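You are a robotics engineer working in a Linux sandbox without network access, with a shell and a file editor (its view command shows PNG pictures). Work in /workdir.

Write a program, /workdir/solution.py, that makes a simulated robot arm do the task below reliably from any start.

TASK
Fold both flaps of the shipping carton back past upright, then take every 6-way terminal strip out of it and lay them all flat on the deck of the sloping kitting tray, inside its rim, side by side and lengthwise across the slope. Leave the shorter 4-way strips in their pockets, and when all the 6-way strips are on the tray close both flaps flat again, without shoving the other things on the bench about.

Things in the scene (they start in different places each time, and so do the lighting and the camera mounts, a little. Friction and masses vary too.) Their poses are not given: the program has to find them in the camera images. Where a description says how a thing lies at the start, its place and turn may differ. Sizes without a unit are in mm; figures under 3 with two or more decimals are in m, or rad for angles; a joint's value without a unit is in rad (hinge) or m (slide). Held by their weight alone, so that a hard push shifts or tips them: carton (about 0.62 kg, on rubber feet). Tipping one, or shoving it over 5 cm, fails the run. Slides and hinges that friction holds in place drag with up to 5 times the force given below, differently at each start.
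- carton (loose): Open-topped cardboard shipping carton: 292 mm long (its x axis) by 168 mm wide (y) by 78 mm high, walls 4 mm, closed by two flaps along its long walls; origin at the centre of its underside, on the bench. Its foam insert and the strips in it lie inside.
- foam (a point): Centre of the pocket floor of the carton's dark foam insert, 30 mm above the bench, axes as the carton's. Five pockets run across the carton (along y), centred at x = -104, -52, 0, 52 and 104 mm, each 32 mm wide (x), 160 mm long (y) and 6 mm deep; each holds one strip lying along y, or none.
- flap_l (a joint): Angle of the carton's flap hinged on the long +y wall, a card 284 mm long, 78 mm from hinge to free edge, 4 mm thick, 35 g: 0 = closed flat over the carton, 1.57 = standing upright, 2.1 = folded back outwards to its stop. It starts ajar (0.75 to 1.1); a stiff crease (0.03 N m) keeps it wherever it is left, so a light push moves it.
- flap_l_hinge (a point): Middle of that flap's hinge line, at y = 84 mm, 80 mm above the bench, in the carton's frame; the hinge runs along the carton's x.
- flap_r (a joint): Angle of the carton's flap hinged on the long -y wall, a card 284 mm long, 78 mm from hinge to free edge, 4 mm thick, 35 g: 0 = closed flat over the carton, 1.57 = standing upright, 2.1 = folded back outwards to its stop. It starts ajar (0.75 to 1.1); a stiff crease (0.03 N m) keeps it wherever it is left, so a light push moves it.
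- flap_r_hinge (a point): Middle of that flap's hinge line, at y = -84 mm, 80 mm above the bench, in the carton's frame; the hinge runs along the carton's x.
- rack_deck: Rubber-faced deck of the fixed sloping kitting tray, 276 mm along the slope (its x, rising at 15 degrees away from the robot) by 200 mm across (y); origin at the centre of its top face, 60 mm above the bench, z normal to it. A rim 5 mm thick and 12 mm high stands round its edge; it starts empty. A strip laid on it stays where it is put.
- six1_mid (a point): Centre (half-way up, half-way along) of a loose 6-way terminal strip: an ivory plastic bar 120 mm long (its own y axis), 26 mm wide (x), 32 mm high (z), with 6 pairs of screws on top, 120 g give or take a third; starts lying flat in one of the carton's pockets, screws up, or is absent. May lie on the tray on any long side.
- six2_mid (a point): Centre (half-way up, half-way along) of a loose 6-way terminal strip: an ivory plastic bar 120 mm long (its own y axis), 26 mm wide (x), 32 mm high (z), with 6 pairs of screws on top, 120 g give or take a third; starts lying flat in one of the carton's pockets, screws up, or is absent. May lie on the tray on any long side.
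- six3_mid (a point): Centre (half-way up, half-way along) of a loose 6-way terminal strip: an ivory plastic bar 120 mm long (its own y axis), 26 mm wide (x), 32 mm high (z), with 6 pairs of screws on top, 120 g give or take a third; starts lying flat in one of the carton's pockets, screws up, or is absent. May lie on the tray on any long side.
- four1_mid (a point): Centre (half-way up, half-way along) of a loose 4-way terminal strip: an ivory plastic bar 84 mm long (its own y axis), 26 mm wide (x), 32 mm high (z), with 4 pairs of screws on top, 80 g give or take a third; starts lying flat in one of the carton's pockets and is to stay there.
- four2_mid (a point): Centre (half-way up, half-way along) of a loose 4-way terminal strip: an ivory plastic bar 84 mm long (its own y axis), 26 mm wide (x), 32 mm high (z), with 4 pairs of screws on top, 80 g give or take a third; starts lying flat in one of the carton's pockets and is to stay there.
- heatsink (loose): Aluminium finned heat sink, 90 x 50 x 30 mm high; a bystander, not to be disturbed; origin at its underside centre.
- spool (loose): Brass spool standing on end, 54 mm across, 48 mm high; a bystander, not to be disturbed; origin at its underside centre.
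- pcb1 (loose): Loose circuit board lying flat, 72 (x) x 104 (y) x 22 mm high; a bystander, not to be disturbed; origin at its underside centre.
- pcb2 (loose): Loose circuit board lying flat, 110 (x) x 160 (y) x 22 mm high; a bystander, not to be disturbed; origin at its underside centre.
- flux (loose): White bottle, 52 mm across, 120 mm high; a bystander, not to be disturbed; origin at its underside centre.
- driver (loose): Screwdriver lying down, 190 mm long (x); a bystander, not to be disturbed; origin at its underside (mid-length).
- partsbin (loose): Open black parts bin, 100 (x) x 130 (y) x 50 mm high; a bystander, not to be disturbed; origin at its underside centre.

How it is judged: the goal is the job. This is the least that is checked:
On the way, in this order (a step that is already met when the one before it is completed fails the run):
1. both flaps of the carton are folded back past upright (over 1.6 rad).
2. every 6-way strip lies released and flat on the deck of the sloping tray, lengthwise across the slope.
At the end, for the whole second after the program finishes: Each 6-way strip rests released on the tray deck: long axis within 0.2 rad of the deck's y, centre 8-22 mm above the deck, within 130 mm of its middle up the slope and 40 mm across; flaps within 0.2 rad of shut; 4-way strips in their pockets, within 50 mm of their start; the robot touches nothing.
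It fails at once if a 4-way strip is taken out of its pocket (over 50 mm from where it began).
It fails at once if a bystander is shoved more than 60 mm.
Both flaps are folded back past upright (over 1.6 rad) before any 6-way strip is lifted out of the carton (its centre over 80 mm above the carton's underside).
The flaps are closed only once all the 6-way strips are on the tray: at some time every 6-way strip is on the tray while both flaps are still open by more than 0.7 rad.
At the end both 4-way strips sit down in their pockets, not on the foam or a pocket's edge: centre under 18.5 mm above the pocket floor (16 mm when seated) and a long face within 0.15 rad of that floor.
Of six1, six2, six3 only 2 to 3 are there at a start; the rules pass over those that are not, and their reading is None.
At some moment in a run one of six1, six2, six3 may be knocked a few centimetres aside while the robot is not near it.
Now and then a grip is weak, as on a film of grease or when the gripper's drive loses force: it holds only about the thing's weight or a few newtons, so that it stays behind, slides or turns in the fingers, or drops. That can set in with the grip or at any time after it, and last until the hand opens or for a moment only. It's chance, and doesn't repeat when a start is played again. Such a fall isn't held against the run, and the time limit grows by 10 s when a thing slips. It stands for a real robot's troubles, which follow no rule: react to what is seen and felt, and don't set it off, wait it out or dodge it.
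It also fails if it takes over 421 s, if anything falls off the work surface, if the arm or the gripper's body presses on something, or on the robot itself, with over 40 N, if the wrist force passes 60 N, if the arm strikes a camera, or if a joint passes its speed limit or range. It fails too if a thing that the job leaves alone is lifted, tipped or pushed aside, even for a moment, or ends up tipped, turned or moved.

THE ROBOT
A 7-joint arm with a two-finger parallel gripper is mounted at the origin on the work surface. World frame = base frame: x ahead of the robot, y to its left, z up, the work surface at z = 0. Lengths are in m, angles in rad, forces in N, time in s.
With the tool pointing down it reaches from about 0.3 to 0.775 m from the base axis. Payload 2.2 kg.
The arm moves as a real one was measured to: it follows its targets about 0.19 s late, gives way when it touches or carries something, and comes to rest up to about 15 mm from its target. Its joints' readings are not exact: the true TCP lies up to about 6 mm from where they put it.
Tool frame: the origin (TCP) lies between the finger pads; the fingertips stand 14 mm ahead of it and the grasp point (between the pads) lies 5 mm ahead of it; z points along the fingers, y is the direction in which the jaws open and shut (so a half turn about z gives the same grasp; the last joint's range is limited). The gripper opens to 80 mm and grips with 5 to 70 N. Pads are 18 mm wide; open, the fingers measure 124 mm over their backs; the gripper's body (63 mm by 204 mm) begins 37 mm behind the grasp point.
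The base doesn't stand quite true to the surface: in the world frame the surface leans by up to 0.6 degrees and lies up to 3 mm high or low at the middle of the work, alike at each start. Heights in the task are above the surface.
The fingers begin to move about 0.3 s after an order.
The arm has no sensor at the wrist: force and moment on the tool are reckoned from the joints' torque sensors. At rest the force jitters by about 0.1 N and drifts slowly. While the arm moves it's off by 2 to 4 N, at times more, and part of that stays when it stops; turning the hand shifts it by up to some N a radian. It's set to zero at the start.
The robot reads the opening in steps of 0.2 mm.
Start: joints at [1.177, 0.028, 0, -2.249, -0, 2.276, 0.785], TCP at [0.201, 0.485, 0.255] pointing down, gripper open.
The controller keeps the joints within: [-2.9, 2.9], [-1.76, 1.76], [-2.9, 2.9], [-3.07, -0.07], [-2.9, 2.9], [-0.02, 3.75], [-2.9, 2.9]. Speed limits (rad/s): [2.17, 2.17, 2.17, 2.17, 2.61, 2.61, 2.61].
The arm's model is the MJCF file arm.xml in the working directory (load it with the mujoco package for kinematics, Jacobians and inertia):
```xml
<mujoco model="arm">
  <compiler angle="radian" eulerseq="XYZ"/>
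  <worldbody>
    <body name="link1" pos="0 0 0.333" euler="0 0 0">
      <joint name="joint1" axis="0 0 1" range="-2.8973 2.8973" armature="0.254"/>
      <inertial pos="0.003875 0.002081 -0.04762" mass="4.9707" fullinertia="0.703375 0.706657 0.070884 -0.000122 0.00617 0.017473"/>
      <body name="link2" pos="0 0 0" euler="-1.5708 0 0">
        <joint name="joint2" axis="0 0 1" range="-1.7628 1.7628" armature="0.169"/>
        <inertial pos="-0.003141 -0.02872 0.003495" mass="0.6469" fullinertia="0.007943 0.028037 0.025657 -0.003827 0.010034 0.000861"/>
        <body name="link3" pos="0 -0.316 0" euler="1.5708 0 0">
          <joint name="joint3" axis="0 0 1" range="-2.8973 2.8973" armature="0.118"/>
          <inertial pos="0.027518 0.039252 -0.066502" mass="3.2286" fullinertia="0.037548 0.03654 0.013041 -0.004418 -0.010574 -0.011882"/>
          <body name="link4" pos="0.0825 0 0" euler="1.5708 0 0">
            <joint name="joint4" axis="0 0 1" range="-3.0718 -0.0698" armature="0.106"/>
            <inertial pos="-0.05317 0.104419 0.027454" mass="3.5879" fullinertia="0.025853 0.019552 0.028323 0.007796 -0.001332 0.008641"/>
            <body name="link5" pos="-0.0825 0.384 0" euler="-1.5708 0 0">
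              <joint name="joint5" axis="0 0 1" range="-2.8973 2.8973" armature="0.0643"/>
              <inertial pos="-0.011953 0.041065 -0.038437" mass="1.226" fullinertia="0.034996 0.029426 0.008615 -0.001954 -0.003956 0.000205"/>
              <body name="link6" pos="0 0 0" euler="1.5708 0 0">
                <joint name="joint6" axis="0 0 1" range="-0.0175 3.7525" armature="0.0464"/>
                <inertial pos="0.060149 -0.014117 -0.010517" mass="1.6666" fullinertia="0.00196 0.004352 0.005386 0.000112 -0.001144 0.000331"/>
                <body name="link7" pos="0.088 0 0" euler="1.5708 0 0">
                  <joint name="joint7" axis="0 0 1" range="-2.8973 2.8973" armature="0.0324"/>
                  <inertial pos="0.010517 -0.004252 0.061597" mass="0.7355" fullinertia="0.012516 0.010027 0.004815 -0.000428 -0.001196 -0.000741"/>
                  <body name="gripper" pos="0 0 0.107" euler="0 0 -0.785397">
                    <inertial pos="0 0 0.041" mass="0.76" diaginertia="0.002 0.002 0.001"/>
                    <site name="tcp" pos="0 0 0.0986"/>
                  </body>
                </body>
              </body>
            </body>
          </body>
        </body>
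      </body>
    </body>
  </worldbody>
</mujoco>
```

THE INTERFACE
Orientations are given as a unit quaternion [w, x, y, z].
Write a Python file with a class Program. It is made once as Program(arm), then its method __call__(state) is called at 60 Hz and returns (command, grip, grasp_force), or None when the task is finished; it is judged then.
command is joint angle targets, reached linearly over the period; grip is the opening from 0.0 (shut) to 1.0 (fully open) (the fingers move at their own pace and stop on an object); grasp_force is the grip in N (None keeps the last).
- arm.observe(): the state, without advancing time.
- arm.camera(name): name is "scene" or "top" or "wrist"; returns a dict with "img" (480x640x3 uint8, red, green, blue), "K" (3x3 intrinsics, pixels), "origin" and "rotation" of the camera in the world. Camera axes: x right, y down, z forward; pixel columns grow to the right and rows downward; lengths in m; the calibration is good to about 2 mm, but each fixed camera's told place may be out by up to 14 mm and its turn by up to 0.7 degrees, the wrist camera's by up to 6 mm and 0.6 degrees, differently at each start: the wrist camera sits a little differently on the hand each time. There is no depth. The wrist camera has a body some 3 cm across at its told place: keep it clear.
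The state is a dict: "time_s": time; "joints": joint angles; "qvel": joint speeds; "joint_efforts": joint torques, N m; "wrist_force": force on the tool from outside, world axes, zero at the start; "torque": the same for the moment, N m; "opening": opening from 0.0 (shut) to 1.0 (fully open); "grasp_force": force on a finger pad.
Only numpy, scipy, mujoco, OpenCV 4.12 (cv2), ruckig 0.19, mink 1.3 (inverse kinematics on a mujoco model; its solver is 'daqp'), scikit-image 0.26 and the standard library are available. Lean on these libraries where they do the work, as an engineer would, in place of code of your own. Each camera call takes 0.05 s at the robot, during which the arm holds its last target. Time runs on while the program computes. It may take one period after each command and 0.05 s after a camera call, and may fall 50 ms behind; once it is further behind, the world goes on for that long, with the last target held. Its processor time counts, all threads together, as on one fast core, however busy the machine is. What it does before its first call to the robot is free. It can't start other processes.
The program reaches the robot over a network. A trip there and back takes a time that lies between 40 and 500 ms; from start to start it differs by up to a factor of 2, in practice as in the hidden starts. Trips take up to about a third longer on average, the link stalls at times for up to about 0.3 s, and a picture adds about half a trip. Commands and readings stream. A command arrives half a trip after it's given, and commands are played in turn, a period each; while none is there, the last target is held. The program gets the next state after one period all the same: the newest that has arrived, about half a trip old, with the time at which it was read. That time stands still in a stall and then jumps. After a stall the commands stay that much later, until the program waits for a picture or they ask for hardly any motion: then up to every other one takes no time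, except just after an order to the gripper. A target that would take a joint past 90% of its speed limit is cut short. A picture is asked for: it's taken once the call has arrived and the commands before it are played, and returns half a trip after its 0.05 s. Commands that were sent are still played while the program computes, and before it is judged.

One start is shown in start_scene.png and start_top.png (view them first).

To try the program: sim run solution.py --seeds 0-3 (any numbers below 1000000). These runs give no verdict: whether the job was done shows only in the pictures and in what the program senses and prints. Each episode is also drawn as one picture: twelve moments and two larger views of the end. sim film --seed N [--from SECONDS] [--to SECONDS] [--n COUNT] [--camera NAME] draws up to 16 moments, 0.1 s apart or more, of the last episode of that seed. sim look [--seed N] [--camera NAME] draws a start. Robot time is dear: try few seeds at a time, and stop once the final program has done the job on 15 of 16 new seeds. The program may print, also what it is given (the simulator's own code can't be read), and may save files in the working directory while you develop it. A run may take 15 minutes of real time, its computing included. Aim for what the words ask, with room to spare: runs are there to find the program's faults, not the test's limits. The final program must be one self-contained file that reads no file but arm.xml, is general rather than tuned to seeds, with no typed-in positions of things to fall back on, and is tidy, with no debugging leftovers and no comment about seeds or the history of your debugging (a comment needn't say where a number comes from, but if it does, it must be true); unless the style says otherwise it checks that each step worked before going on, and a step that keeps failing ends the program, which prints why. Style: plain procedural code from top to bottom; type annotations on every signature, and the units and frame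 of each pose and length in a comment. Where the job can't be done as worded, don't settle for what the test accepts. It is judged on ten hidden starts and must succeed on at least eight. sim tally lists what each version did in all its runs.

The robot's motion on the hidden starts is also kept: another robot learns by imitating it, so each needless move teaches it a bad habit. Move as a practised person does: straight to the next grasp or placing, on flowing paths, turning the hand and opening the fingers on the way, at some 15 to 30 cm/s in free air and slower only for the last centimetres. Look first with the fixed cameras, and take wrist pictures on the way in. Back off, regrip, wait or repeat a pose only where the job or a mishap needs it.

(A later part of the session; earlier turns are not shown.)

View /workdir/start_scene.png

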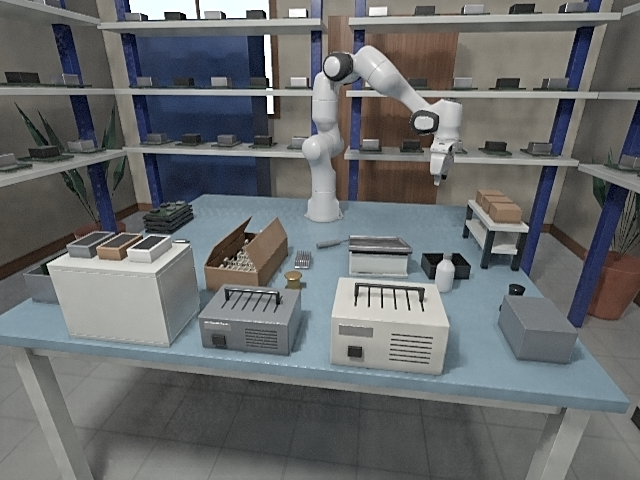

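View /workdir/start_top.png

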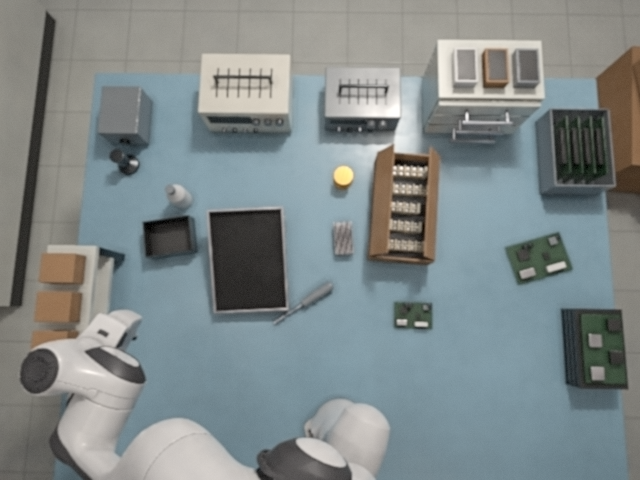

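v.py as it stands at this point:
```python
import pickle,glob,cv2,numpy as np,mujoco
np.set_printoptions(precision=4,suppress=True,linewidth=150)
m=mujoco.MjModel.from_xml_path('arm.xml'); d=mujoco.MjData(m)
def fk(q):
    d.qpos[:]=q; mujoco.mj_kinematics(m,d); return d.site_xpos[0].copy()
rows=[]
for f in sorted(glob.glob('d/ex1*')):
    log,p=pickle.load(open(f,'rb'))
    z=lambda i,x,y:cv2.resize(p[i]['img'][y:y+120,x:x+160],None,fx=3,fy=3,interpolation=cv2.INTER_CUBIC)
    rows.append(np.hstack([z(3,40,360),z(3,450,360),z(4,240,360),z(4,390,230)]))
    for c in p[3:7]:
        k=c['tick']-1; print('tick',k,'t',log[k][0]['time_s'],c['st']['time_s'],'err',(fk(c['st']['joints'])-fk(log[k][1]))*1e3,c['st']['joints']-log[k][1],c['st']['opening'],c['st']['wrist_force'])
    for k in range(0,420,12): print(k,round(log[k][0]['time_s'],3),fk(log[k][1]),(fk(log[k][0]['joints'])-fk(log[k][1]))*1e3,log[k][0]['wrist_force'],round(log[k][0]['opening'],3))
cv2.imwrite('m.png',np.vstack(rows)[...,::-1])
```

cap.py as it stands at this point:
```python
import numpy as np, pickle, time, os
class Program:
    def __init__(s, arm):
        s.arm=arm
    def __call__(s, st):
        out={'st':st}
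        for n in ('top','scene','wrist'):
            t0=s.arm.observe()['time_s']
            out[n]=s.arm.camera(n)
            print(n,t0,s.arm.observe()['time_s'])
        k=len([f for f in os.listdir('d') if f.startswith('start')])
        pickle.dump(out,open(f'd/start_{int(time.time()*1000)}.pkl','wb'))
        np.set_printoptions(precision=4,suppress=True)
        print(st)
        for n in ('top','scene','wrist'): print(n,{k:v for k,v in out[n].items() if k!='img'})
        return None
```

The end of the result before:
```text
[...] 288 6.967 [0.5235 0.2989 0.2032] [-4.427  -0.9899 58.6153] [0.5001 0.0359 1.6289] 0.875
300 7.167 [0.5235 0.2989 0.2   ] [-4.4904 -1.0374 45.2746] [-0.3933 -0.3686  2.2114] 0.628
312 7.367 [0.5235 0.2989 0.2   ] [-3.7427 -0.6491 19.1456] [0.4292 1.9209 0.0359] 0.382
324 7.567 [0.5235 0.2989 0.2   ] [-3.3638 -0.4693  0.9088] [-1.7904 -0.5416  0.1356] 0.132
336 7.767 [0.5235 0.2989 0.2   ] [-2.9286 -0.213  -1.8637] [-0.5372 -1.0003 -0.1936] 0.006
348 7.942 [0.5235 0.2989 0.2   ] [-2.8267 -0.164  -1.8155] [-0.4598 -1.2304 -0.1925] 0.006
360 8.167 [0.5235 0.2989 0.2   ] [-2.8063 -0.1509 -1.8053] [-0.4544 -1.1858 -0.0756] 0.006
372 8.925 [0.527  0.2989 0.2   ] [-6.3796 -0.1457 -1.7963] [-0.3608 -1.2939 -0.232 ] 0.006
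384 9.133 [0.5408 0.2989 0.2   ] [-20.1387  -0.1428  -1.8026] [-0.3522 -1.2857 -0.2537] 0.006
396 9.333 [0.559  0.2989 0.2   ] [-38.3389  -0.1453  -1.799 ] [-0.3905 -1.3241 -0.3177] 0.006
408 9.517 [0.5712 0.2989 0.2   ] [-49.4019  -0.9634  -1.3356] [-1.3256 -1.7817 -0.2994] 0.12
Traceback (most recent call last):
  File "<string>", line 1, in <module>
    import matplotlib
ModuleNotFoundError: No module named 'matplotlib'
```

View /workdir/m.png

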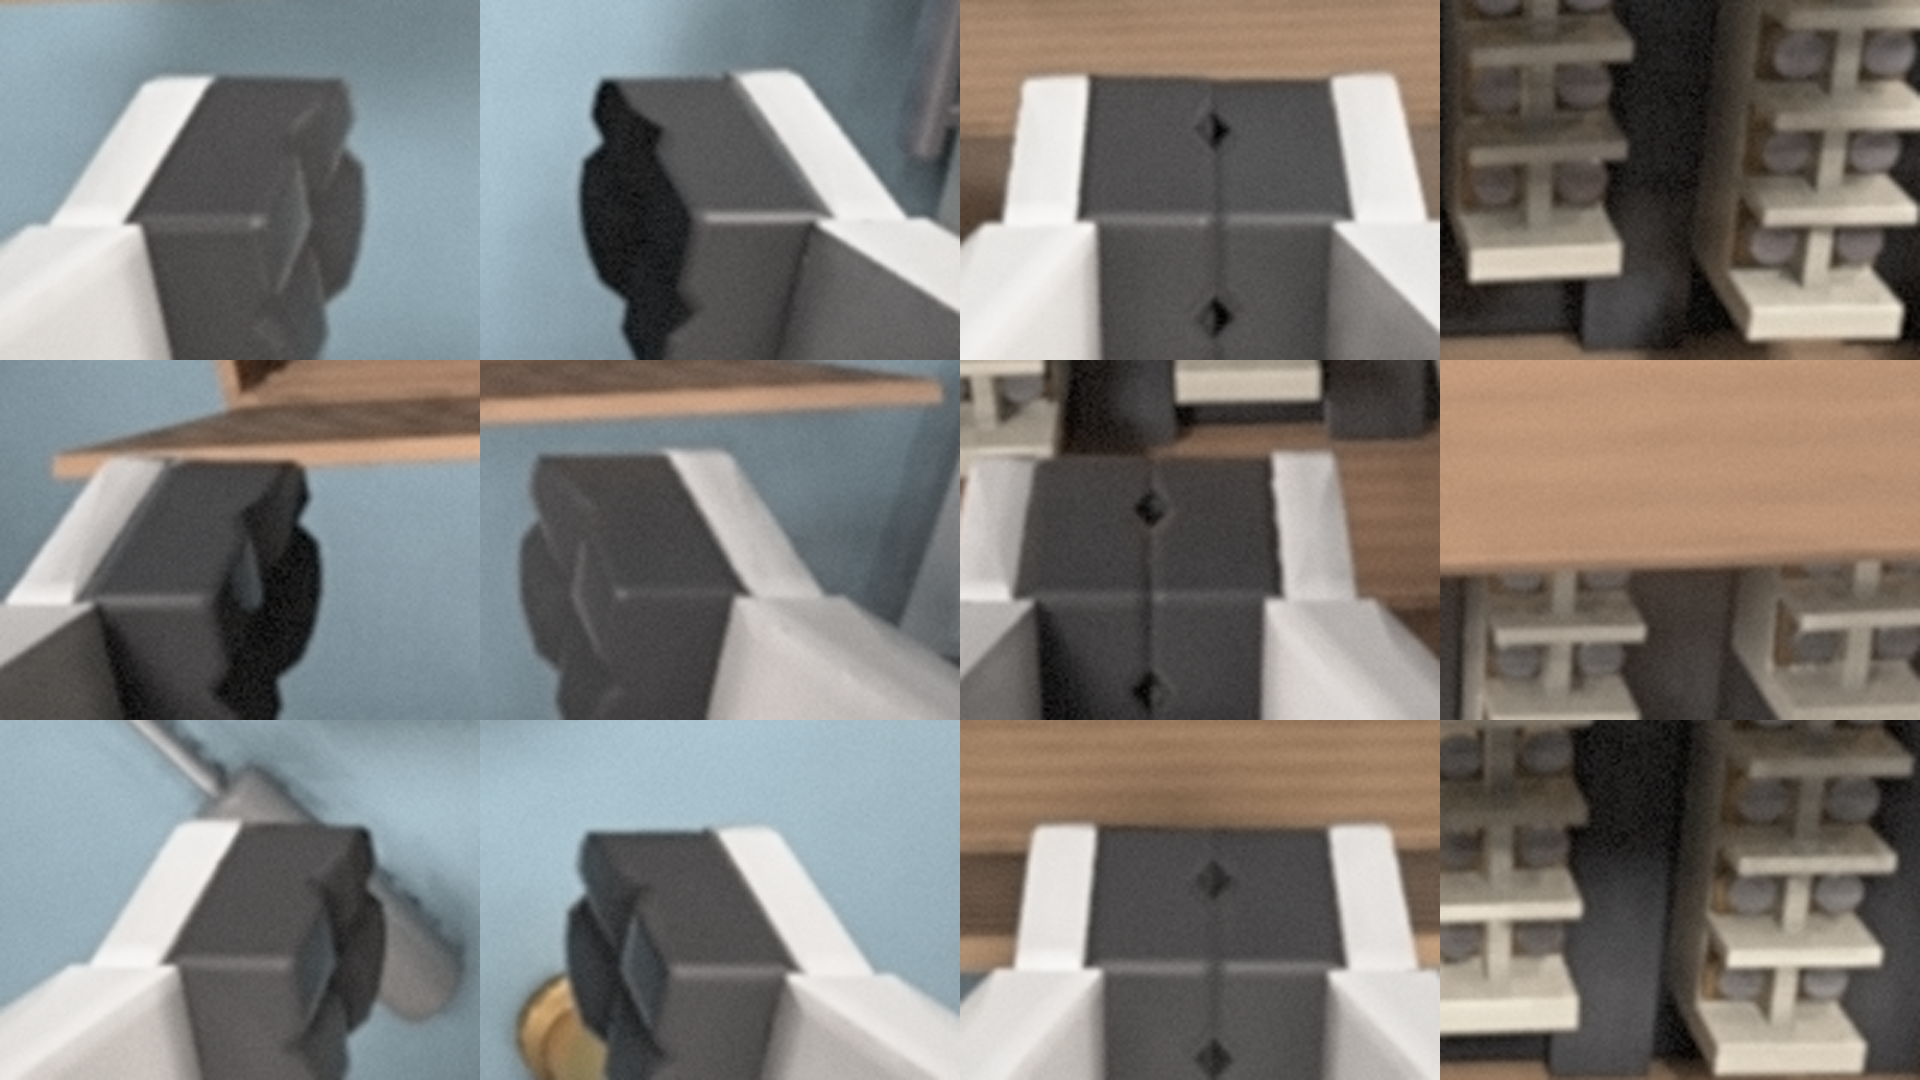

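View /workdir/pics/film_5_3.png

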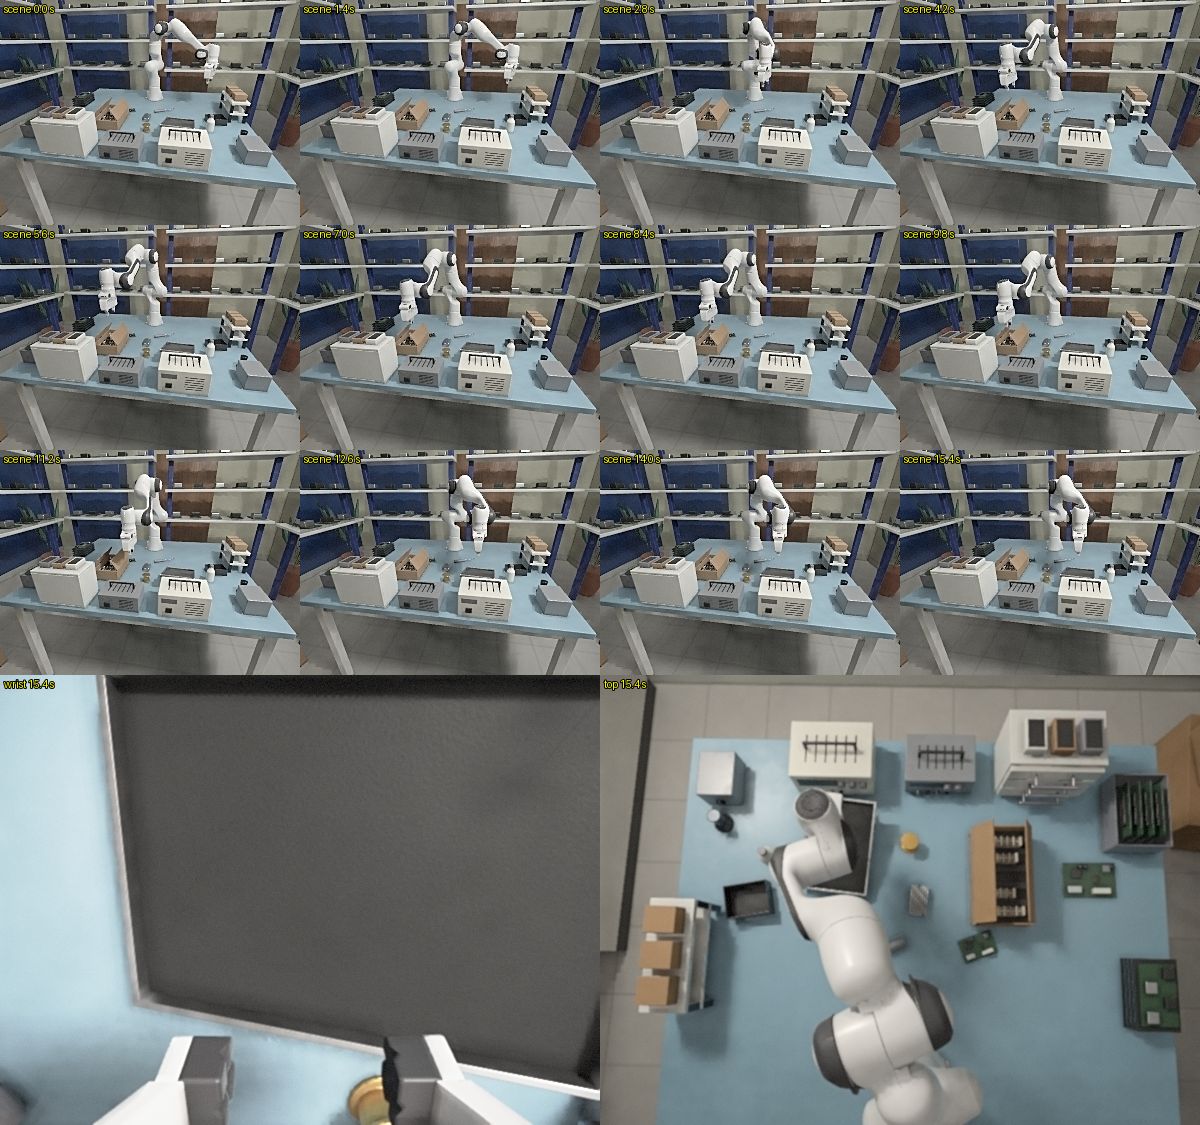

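```bash
cd /workdir; cat > idn.py <<'E'
import pickle,glob,cv2,numpy as np,mujoco
np.set_printoptions(precision=3,suppress=True,linewidth=170)
m=mujoco.MjModel.from_xml_path('arm.xml'); d=mujoco.MjData(m)
def jac(q):
    d.qpos[:]=q; d.qvel[:]=0; mujoco.mj_forward(m,d); J=np.zeros((6,7)); mujoco.mj_jacSite(m,d,J[:3],J[3:],0)
    J2=np.zeros((6,7)); mujoco.mj_jacBody(m,d,J2[:3],J2[3:],8); return J,J2,d.qfrc_bias.copy()
Kq=np.diag([40,30,50,25,35,25,10.]); Kx=np.diag([750,750,750,15,15,15.])
for f in sorted(glob.glob('d/ex1*')):
    log,p=pickle.load(open(f,'rb'))
    for c in p[3:7]:
        k=c['tick']-1; q=c['st']['joints']; e=log[k][1]-q; J,J2,g=jac(q)
        print((Kq+J.T@Kx@J)@e,(Kq+J2.T@Kx@J2)@e,(J@e)[3:],c['st']['joint_efforts']-g)
    print()
E
python idn.py
```

```text
[-1.179 -0.964  0.448  2.556 -0.181 -0.17  -0.334] [-1.332 -0.667  0.322  2.533 -0.11  -0.342 -0.334] [0.008 0.011 0.012] [ 0.166 -0.665  1.775  2.836  0.126 -0.073 -0.189]
[-1.106 -1.52   0.521  1.591 -0.137  1.298 -0.327] [-1.362 -1.292  0.303  0.984 -0.083  0.955 -0.327] [-0.002 -0.019  0.012] [-0.855 -0.442  0.752  0.666 -0.105  1.028 -0.249]
[ 0.922 -0.849  1.04   2.473  0.274 -0.143  0.289] [ 0.867 -0.582  0.921  2.428  0.15  -0.353  0.289] [ 0.006  0.011 -0.01 ] [ 0.73  -1.516  0.801  3.122  0.235 -0.092  0.396]
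[-0.013 -0.694 -0.751  2.352  0.05  -0.23   0.296] [ 0.157 -0.444 -0.585  2.344  0.073 -0.42   0.296] [-0.008  0.011 -0.012] [ 0.313 -1.809 -0.411  3.311  0.149 -0.1    0.368]

[-0.842 -0.874  0.616  2.484 -0.181 -0.21  -0.336] [-0.867 -0.589  0.595  2.519 -0.133 -0.359 -0.336] [0.003 0.014 0.013] [-2.244  0.757 -0.79   0.705 -0.45  -0.85  -0.363]
[-0.766 -1.295  0.689  1.479 -0.146  1.257 -0.333] [-0.882 -1.075  0.583  0.854 -0.114  0.927 -0.333] [ 0.    -0.019  0.013] [-1.742  0.307 -0.326 -0.374 -0.349  0.646 -0.323]
[ 0.742 -0.85   1.211  2.365  0.098 -0.196 -0.056] [ 0.663 -0.611  1.095  2.396 -0.001 -0.373 -0.056] [0.004 0.013 0.003] [-0.6   -0.273 -0.165  1.613 -0.095 -0.603 -0.035]
[ 0.562 -3.019  0.176  1.885  0.175  0.101  0.294] [ 0.607 -3.036  0.197  1.874  0.116  0.111  0.294] [-0.001 -0.001 -0.011] [-0.336 -1.313 -0.771 -0.208 -0.113 -0.522  0.164]

[-0.806 -0.723 -0.041  2.457 -0.208 -0.231 -0.334] [-0.868 -0.417 -0.08   2.457 -0.131 -0.399 -0.334] [-0.006  0.013  0.012] [-0.337  0.333  0.423  1.382 -0.154 -0.754 -0.327]
[-0.777 -1.409 -0.021  1.487 -0.185  1.217 -0.331] [-0.888 -1.193 -0.098  0.915 -0.119  0.896 -0.331] [ 0.011 -0.014  0.012] [ 0.057 -0.84   0.785  0.867 -0.239  0.873 -0.405]
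[-0.86  -0.625 -0.099  2.335 -0.188 -0.228 -0.334] [-0.999 -0.371 -0.186  2.33  -0.116 -0.421 -0.334] [-0.004  0.013  0.012] [ 0.597 -0.783  1.238  2.398 -0.311 -0.44  -0.468]
[-0.759 -0.497  0.558  3.024 -0.157  1.487 -0.292] [-0.79   0.059  0.532  2.226 -0.119  0.869 -0.292] [-0.004 -0.01   0.011] [-0.853 -1.017  0.454  2.004 -0.128  0.885 -0.247]
```

```bash
cd /workdir; cat > idn.py <<'E'
import pickle,glob,cv2,numpy as np,mujoco,sys
from scipy.signal import savgol_filter
np.set_printoptions(precision=3,suppress=True,linewidth=170)
m=mujoco.MjModel.from_xml_path('arm.xml'); d=mujoco.MjData(m)
def jac(q):
    d.qpos[:]=q; d.qvel[:]=0; mujoco.mj_forward(m,d); J=np.zeros((6,7)); mujoco.mj_jacSite(m,d,J[:3],J[3:],0)
    J2=np.zeros((6,7)); mujoco.mj_jac(m,d,J2[:3],J2[3:],d.xpos[8],8); return J,J2,d.qfrc_bias.copy()
Kq=np.diag([40,30,50,25,35,25,10.]); Kx=np.diag([750,750,750,15,15,15.])
Dq=np.diag([4,6,5,5,3,2,1.]); Dx=np.diag([37,37,37,2,2,2.])
for which in (0,1):
 for f in sorted(glob.glob('d/ex1*')):
    log,p=pickle.load(open(f,'rb'))
    rows=[]
    ticks=[0]+[c['tick'] for c in p[3:7]]
    for a,b in zip(ticks,ticks[1:]):
        L=log[a+3:b]; t=np.array([l[0]['time_s'] for l in L]); qc=np.array([l[1] for l in L]); q=np.array([l[0]['joints'] for l in L]); v=np.array([l[0]['qvel'] for l in L])
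        t0=np.median(t-np.arange(len(t))/60); tc=t0+np.arange(len(t))/60
        JJ=[jac(x)[which] for x in q]; K=np.array([Kq+J.T@Kx@J for J in JJ]); D=np.array([Dq+J.T@Dx@J for J in JJ])
        best=None
        for dl in np.arange(.05,.8,.005):
            e=np.array([np.interp(t-dl,tc,qc[:,j]) for j in range(7)]).T-q
            r=np.einsum('nij,nj->ni',K,e)-np.einsum('nij,nj->ni',D,v)
            c=((r-np.sign(v)*(abs(v)>.01)*[.85,1,.6,.8,.3,.7,.32]-[0,-1,0,2,0,.5,0])**2).sum()
            if best is None or c<best[0]: best=(c,dl,r)
        print('delay',round(best[1],3),end=' '); rows.append((best[2],v))
    r=np.vstack([x[0] for x in rows]); v=np.vstack([x[1] for x in rows]); print()
    for s in (1,-1):
        print(s,np.array([np.median(r[(s*v[:,j]>.015),j]) if (s*v[:,j]>.015).any() else np.nan for j in range(7)]),np.array([np.std(r[(s*v[:,j]>.015),j]) if (s*v[:,j]>.015).any() else np.nan for j in range(7)]))
E
python idn.py
```

```text
delay 0.345 delay 0.355 delay 0.355 delay 0.365 
1 [ 0.754 -0.857  0.649  2.693    nan  1.079  0.24 ] [2.82  0.892 1.239 0.513   nan 0.438 0.153]
-1 [-0.481 -2.605 -1.014  0.413    nan  0.216  0.001] [0.69  1.279 0.449 0.794   nan 0.296 0.207]
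delay 0.48 delay 0.485 delay 0.495 delay 0.485 
1 [ 0.122 -0.875  0.901  2.577    nan  1.152  0.099] [0.982 0.729 0.178 0.194   nan 0.158 0.089]
-1 [-0.321 -2.359 -0.781  0.064    nan  0.049  0.038] [0.439 0.898 0.323 0.67    nan 0.143 0.203]
delay 0.515 delay 0.52 delay 0.54 delay 0.51 
1 [   nan -0.899  0.915  2.587    nan  0.396    nan] [  nan 0.639 0.275 0.344   nan 0.781   nan]
-1 [-0.764 -1.807  0.949  0.276    nan  0.13  -0.251] [0.975 1.167 0.563 1.055   nan 0.114 0.12 ]
delay 0.345 delay 0.365 delay 0.33 delay 0.365 
1 [ 0.805 -0.395  0.689  2.518    nan  0.724  0.24 ] [2.83  0.999 1.214 0.559   nan 0.142 0.153]
-1 [-0.361 -3.107 -1.045  0.404    nan -0.218  0.001] [0.715 1.214 0.459 0.724   nan 0.111 0.207]
delay 0.48 delay 0.49 delay 0.47 delay 0.485 
1 [ 0.167 -0.366  0.969  2.547    nan  0.754  0.099] [0.955 0.854 0.117 0.399   nan 0.165 0.089]
-1 [-0.252 -2.932 -0.789  0.357    nan -0.25   0.038] [0.48  0.869 0.336 0.533   nan 0.048 0.203]
delay 0.515 delay 0.53 delay 0.53 delay 0.51 
1 [   nan -0.45   0.882  2.374    nan  0.57     nan] [  nan 0.643 0.269 0.323   nan 0.245   nan]
-1 [-0.83  -2.95   0.772  0.245    nan -0.275 -0.251] [0.98  1.175 0.559 0.949   nan 0.045 0.121]
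```

```bash
cd /workdir; cat > v.py <<'E'
import pickle,glob,cv2,numpy as np
ims=[pickle.load(open(f,'rb'))['wrist']['img'] for f in sorted(glob.glob('d/start*'))][:1]+[pickle.load(open(f,'rb'))[1][2]['img'] for f in sorted(glob.glob('d/ex1*'))]
rows=[]
for im in ims:
    g=(255*(im/255.)**.6).astype(np.uint8)
    rows.append(cv2.resize(g[370:],None,fx=3,fy=3,interpolation=cv2.INTER_CUBIC))
cv2.imwrite('m.png',np.vstack(rows)[...,::-1])
log,p=pickle.load(open(sorted(glob.glob('d/ex1*'))[0],'rb'))
rows=[]
for f in sorted(glob.glob('d/ex1*')):
    p=pickle.load(open(f,'rb'))[1]; r=[]
    for i in (0,3):
        im=cv2.GaussianBlur(p[i]['img'],(0,0),1).astype(float)+2; L=np.log(im)
        a=L[...,0]-L[...,1]; b=L[...,1]-L[...,2]
        r+= [cv2.applyColorMap(np.clip(128+x*300,0,255).astype(np.uint8),cv2.COLORMAP_TURBO) for x in (a,b)]
    rows.append(np.hstack(r))
cv2.imwrite('m2.png',cv2.resize(np.vstack(rows),None,fx=.78,fy=.78))
E
python v.py
```

View /workdir/m.png

View /workdir/m2.png

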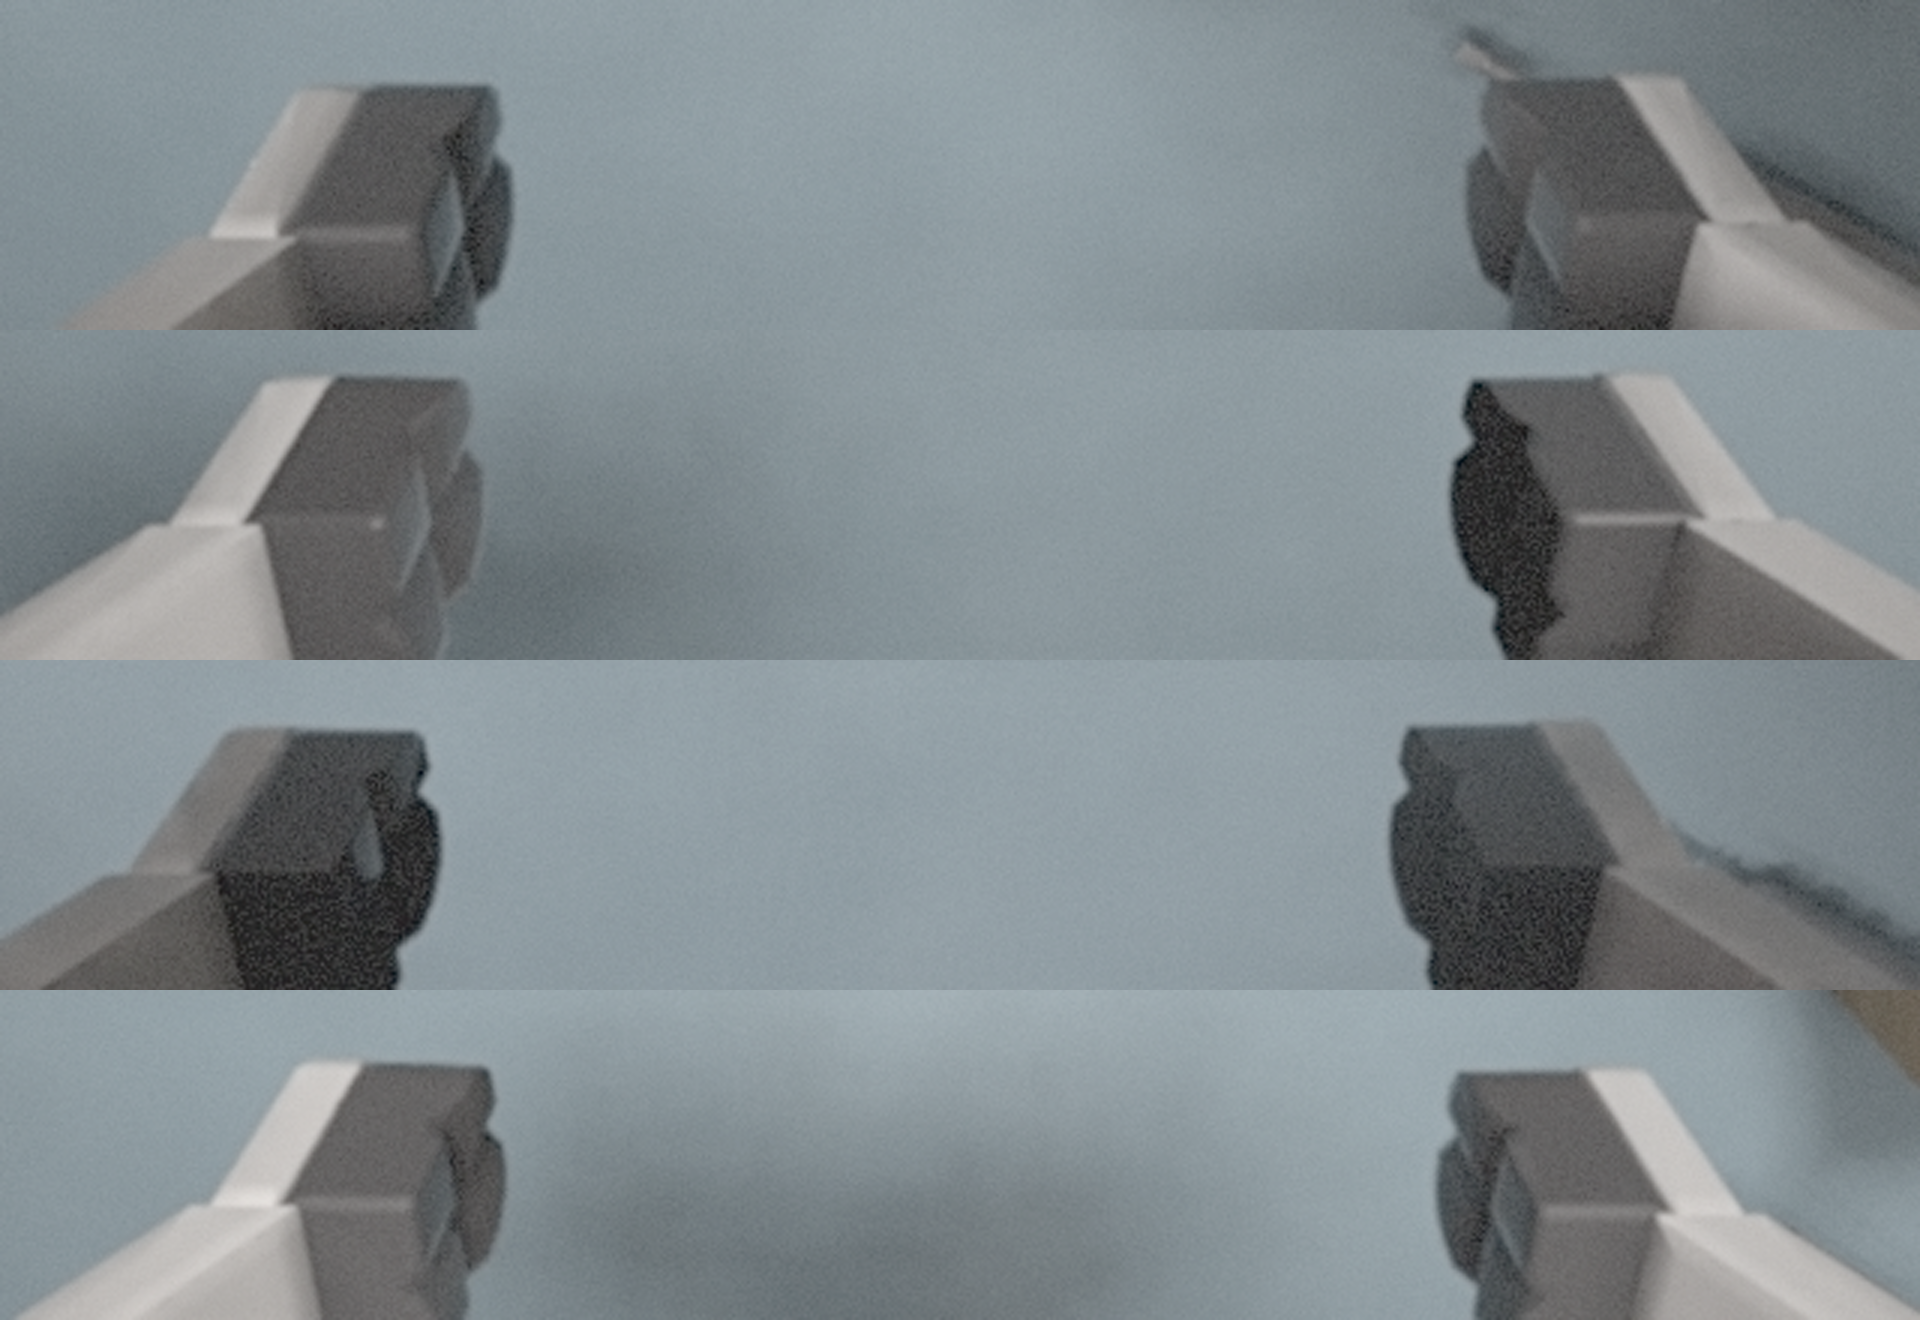

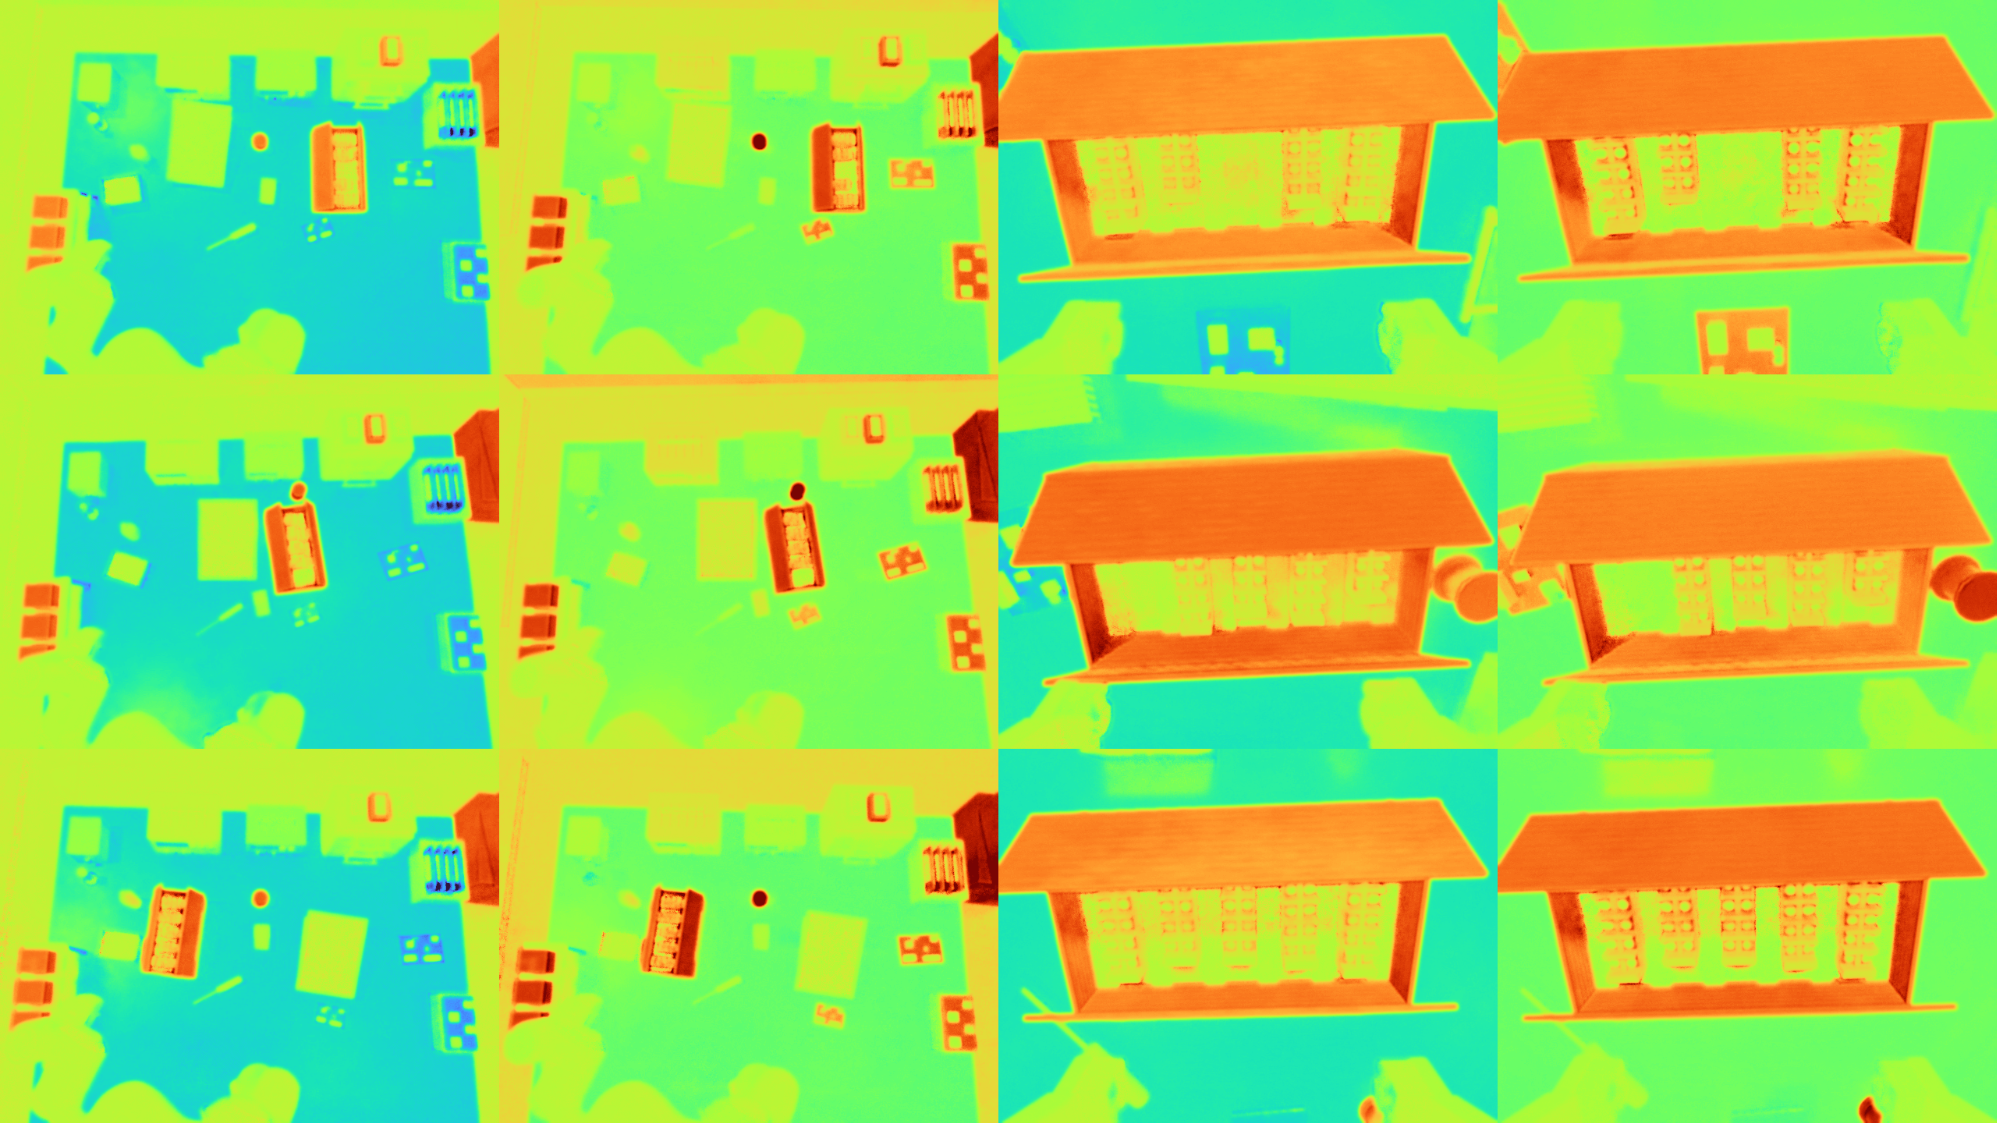

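```bash
cd /workdir; sim run cap.py --seeds 4-19 | grep -E "^seed|wrist 0|wrist 1|wrist 2" | paste - - ; cat > v.py <<'E'
import pickle,glob,cv2,numpy as np
ims=[pickle.load(open(f,'rb'))['top']['img'][90:350,120:520] for f in sorted(glob.glob('d/start*'))][2:]
cv2.imwrite('m.png',cv2.resize(np.vstack([np.hstack(ims[i:i+4]) for i in range(0,16,4)]),None,fx=1.2,fy=1.2)[...,::-1])
E
python v.py
```

View /workdir/m.png

```text
seed 4: ran (2.62 s)	    wrist 0.7333 1.1833
seed 5: ran (2.97 s)	    wrist 0.9167 1.4917
seed 6: ran (2.75 s)	    wrist 0.7917 1.3167
seed 7: ran (2.38 s)	    wrist 0.625 0.9833
seed 8: ran (2.63 s)	    wrist 0.775 1.2083
seed 9: ran (2.78 s)	    wrist 0.85 1.3333
seed 10: ran (2.82 s)	    wrist 0.85 1.375
seed 11: ran (2.34 s)	    wrist 0.5667 0.95
seed 12: ran (2.34 s)	    wrist 0.5917 0.95
seed 13: ran (3.05 s)	    wrist 0.9833 1.575
seed 14: ran (2.66 s)	    wrist 0.7833 1.225
seed 15: ran (2.74 s)	    wrist 0.8083 1.3
seed 16: ran (2.78 s)	    wrist 0.8333 1.3333
seed 17: ran (2.58 s)	    wrist 0.7333 1.15
seed 18: ran (2.8 s)	    wrist 0.8417 1.3417
seed 19: ran (2.52 s)	    wrist 0.6917 1.0833
```

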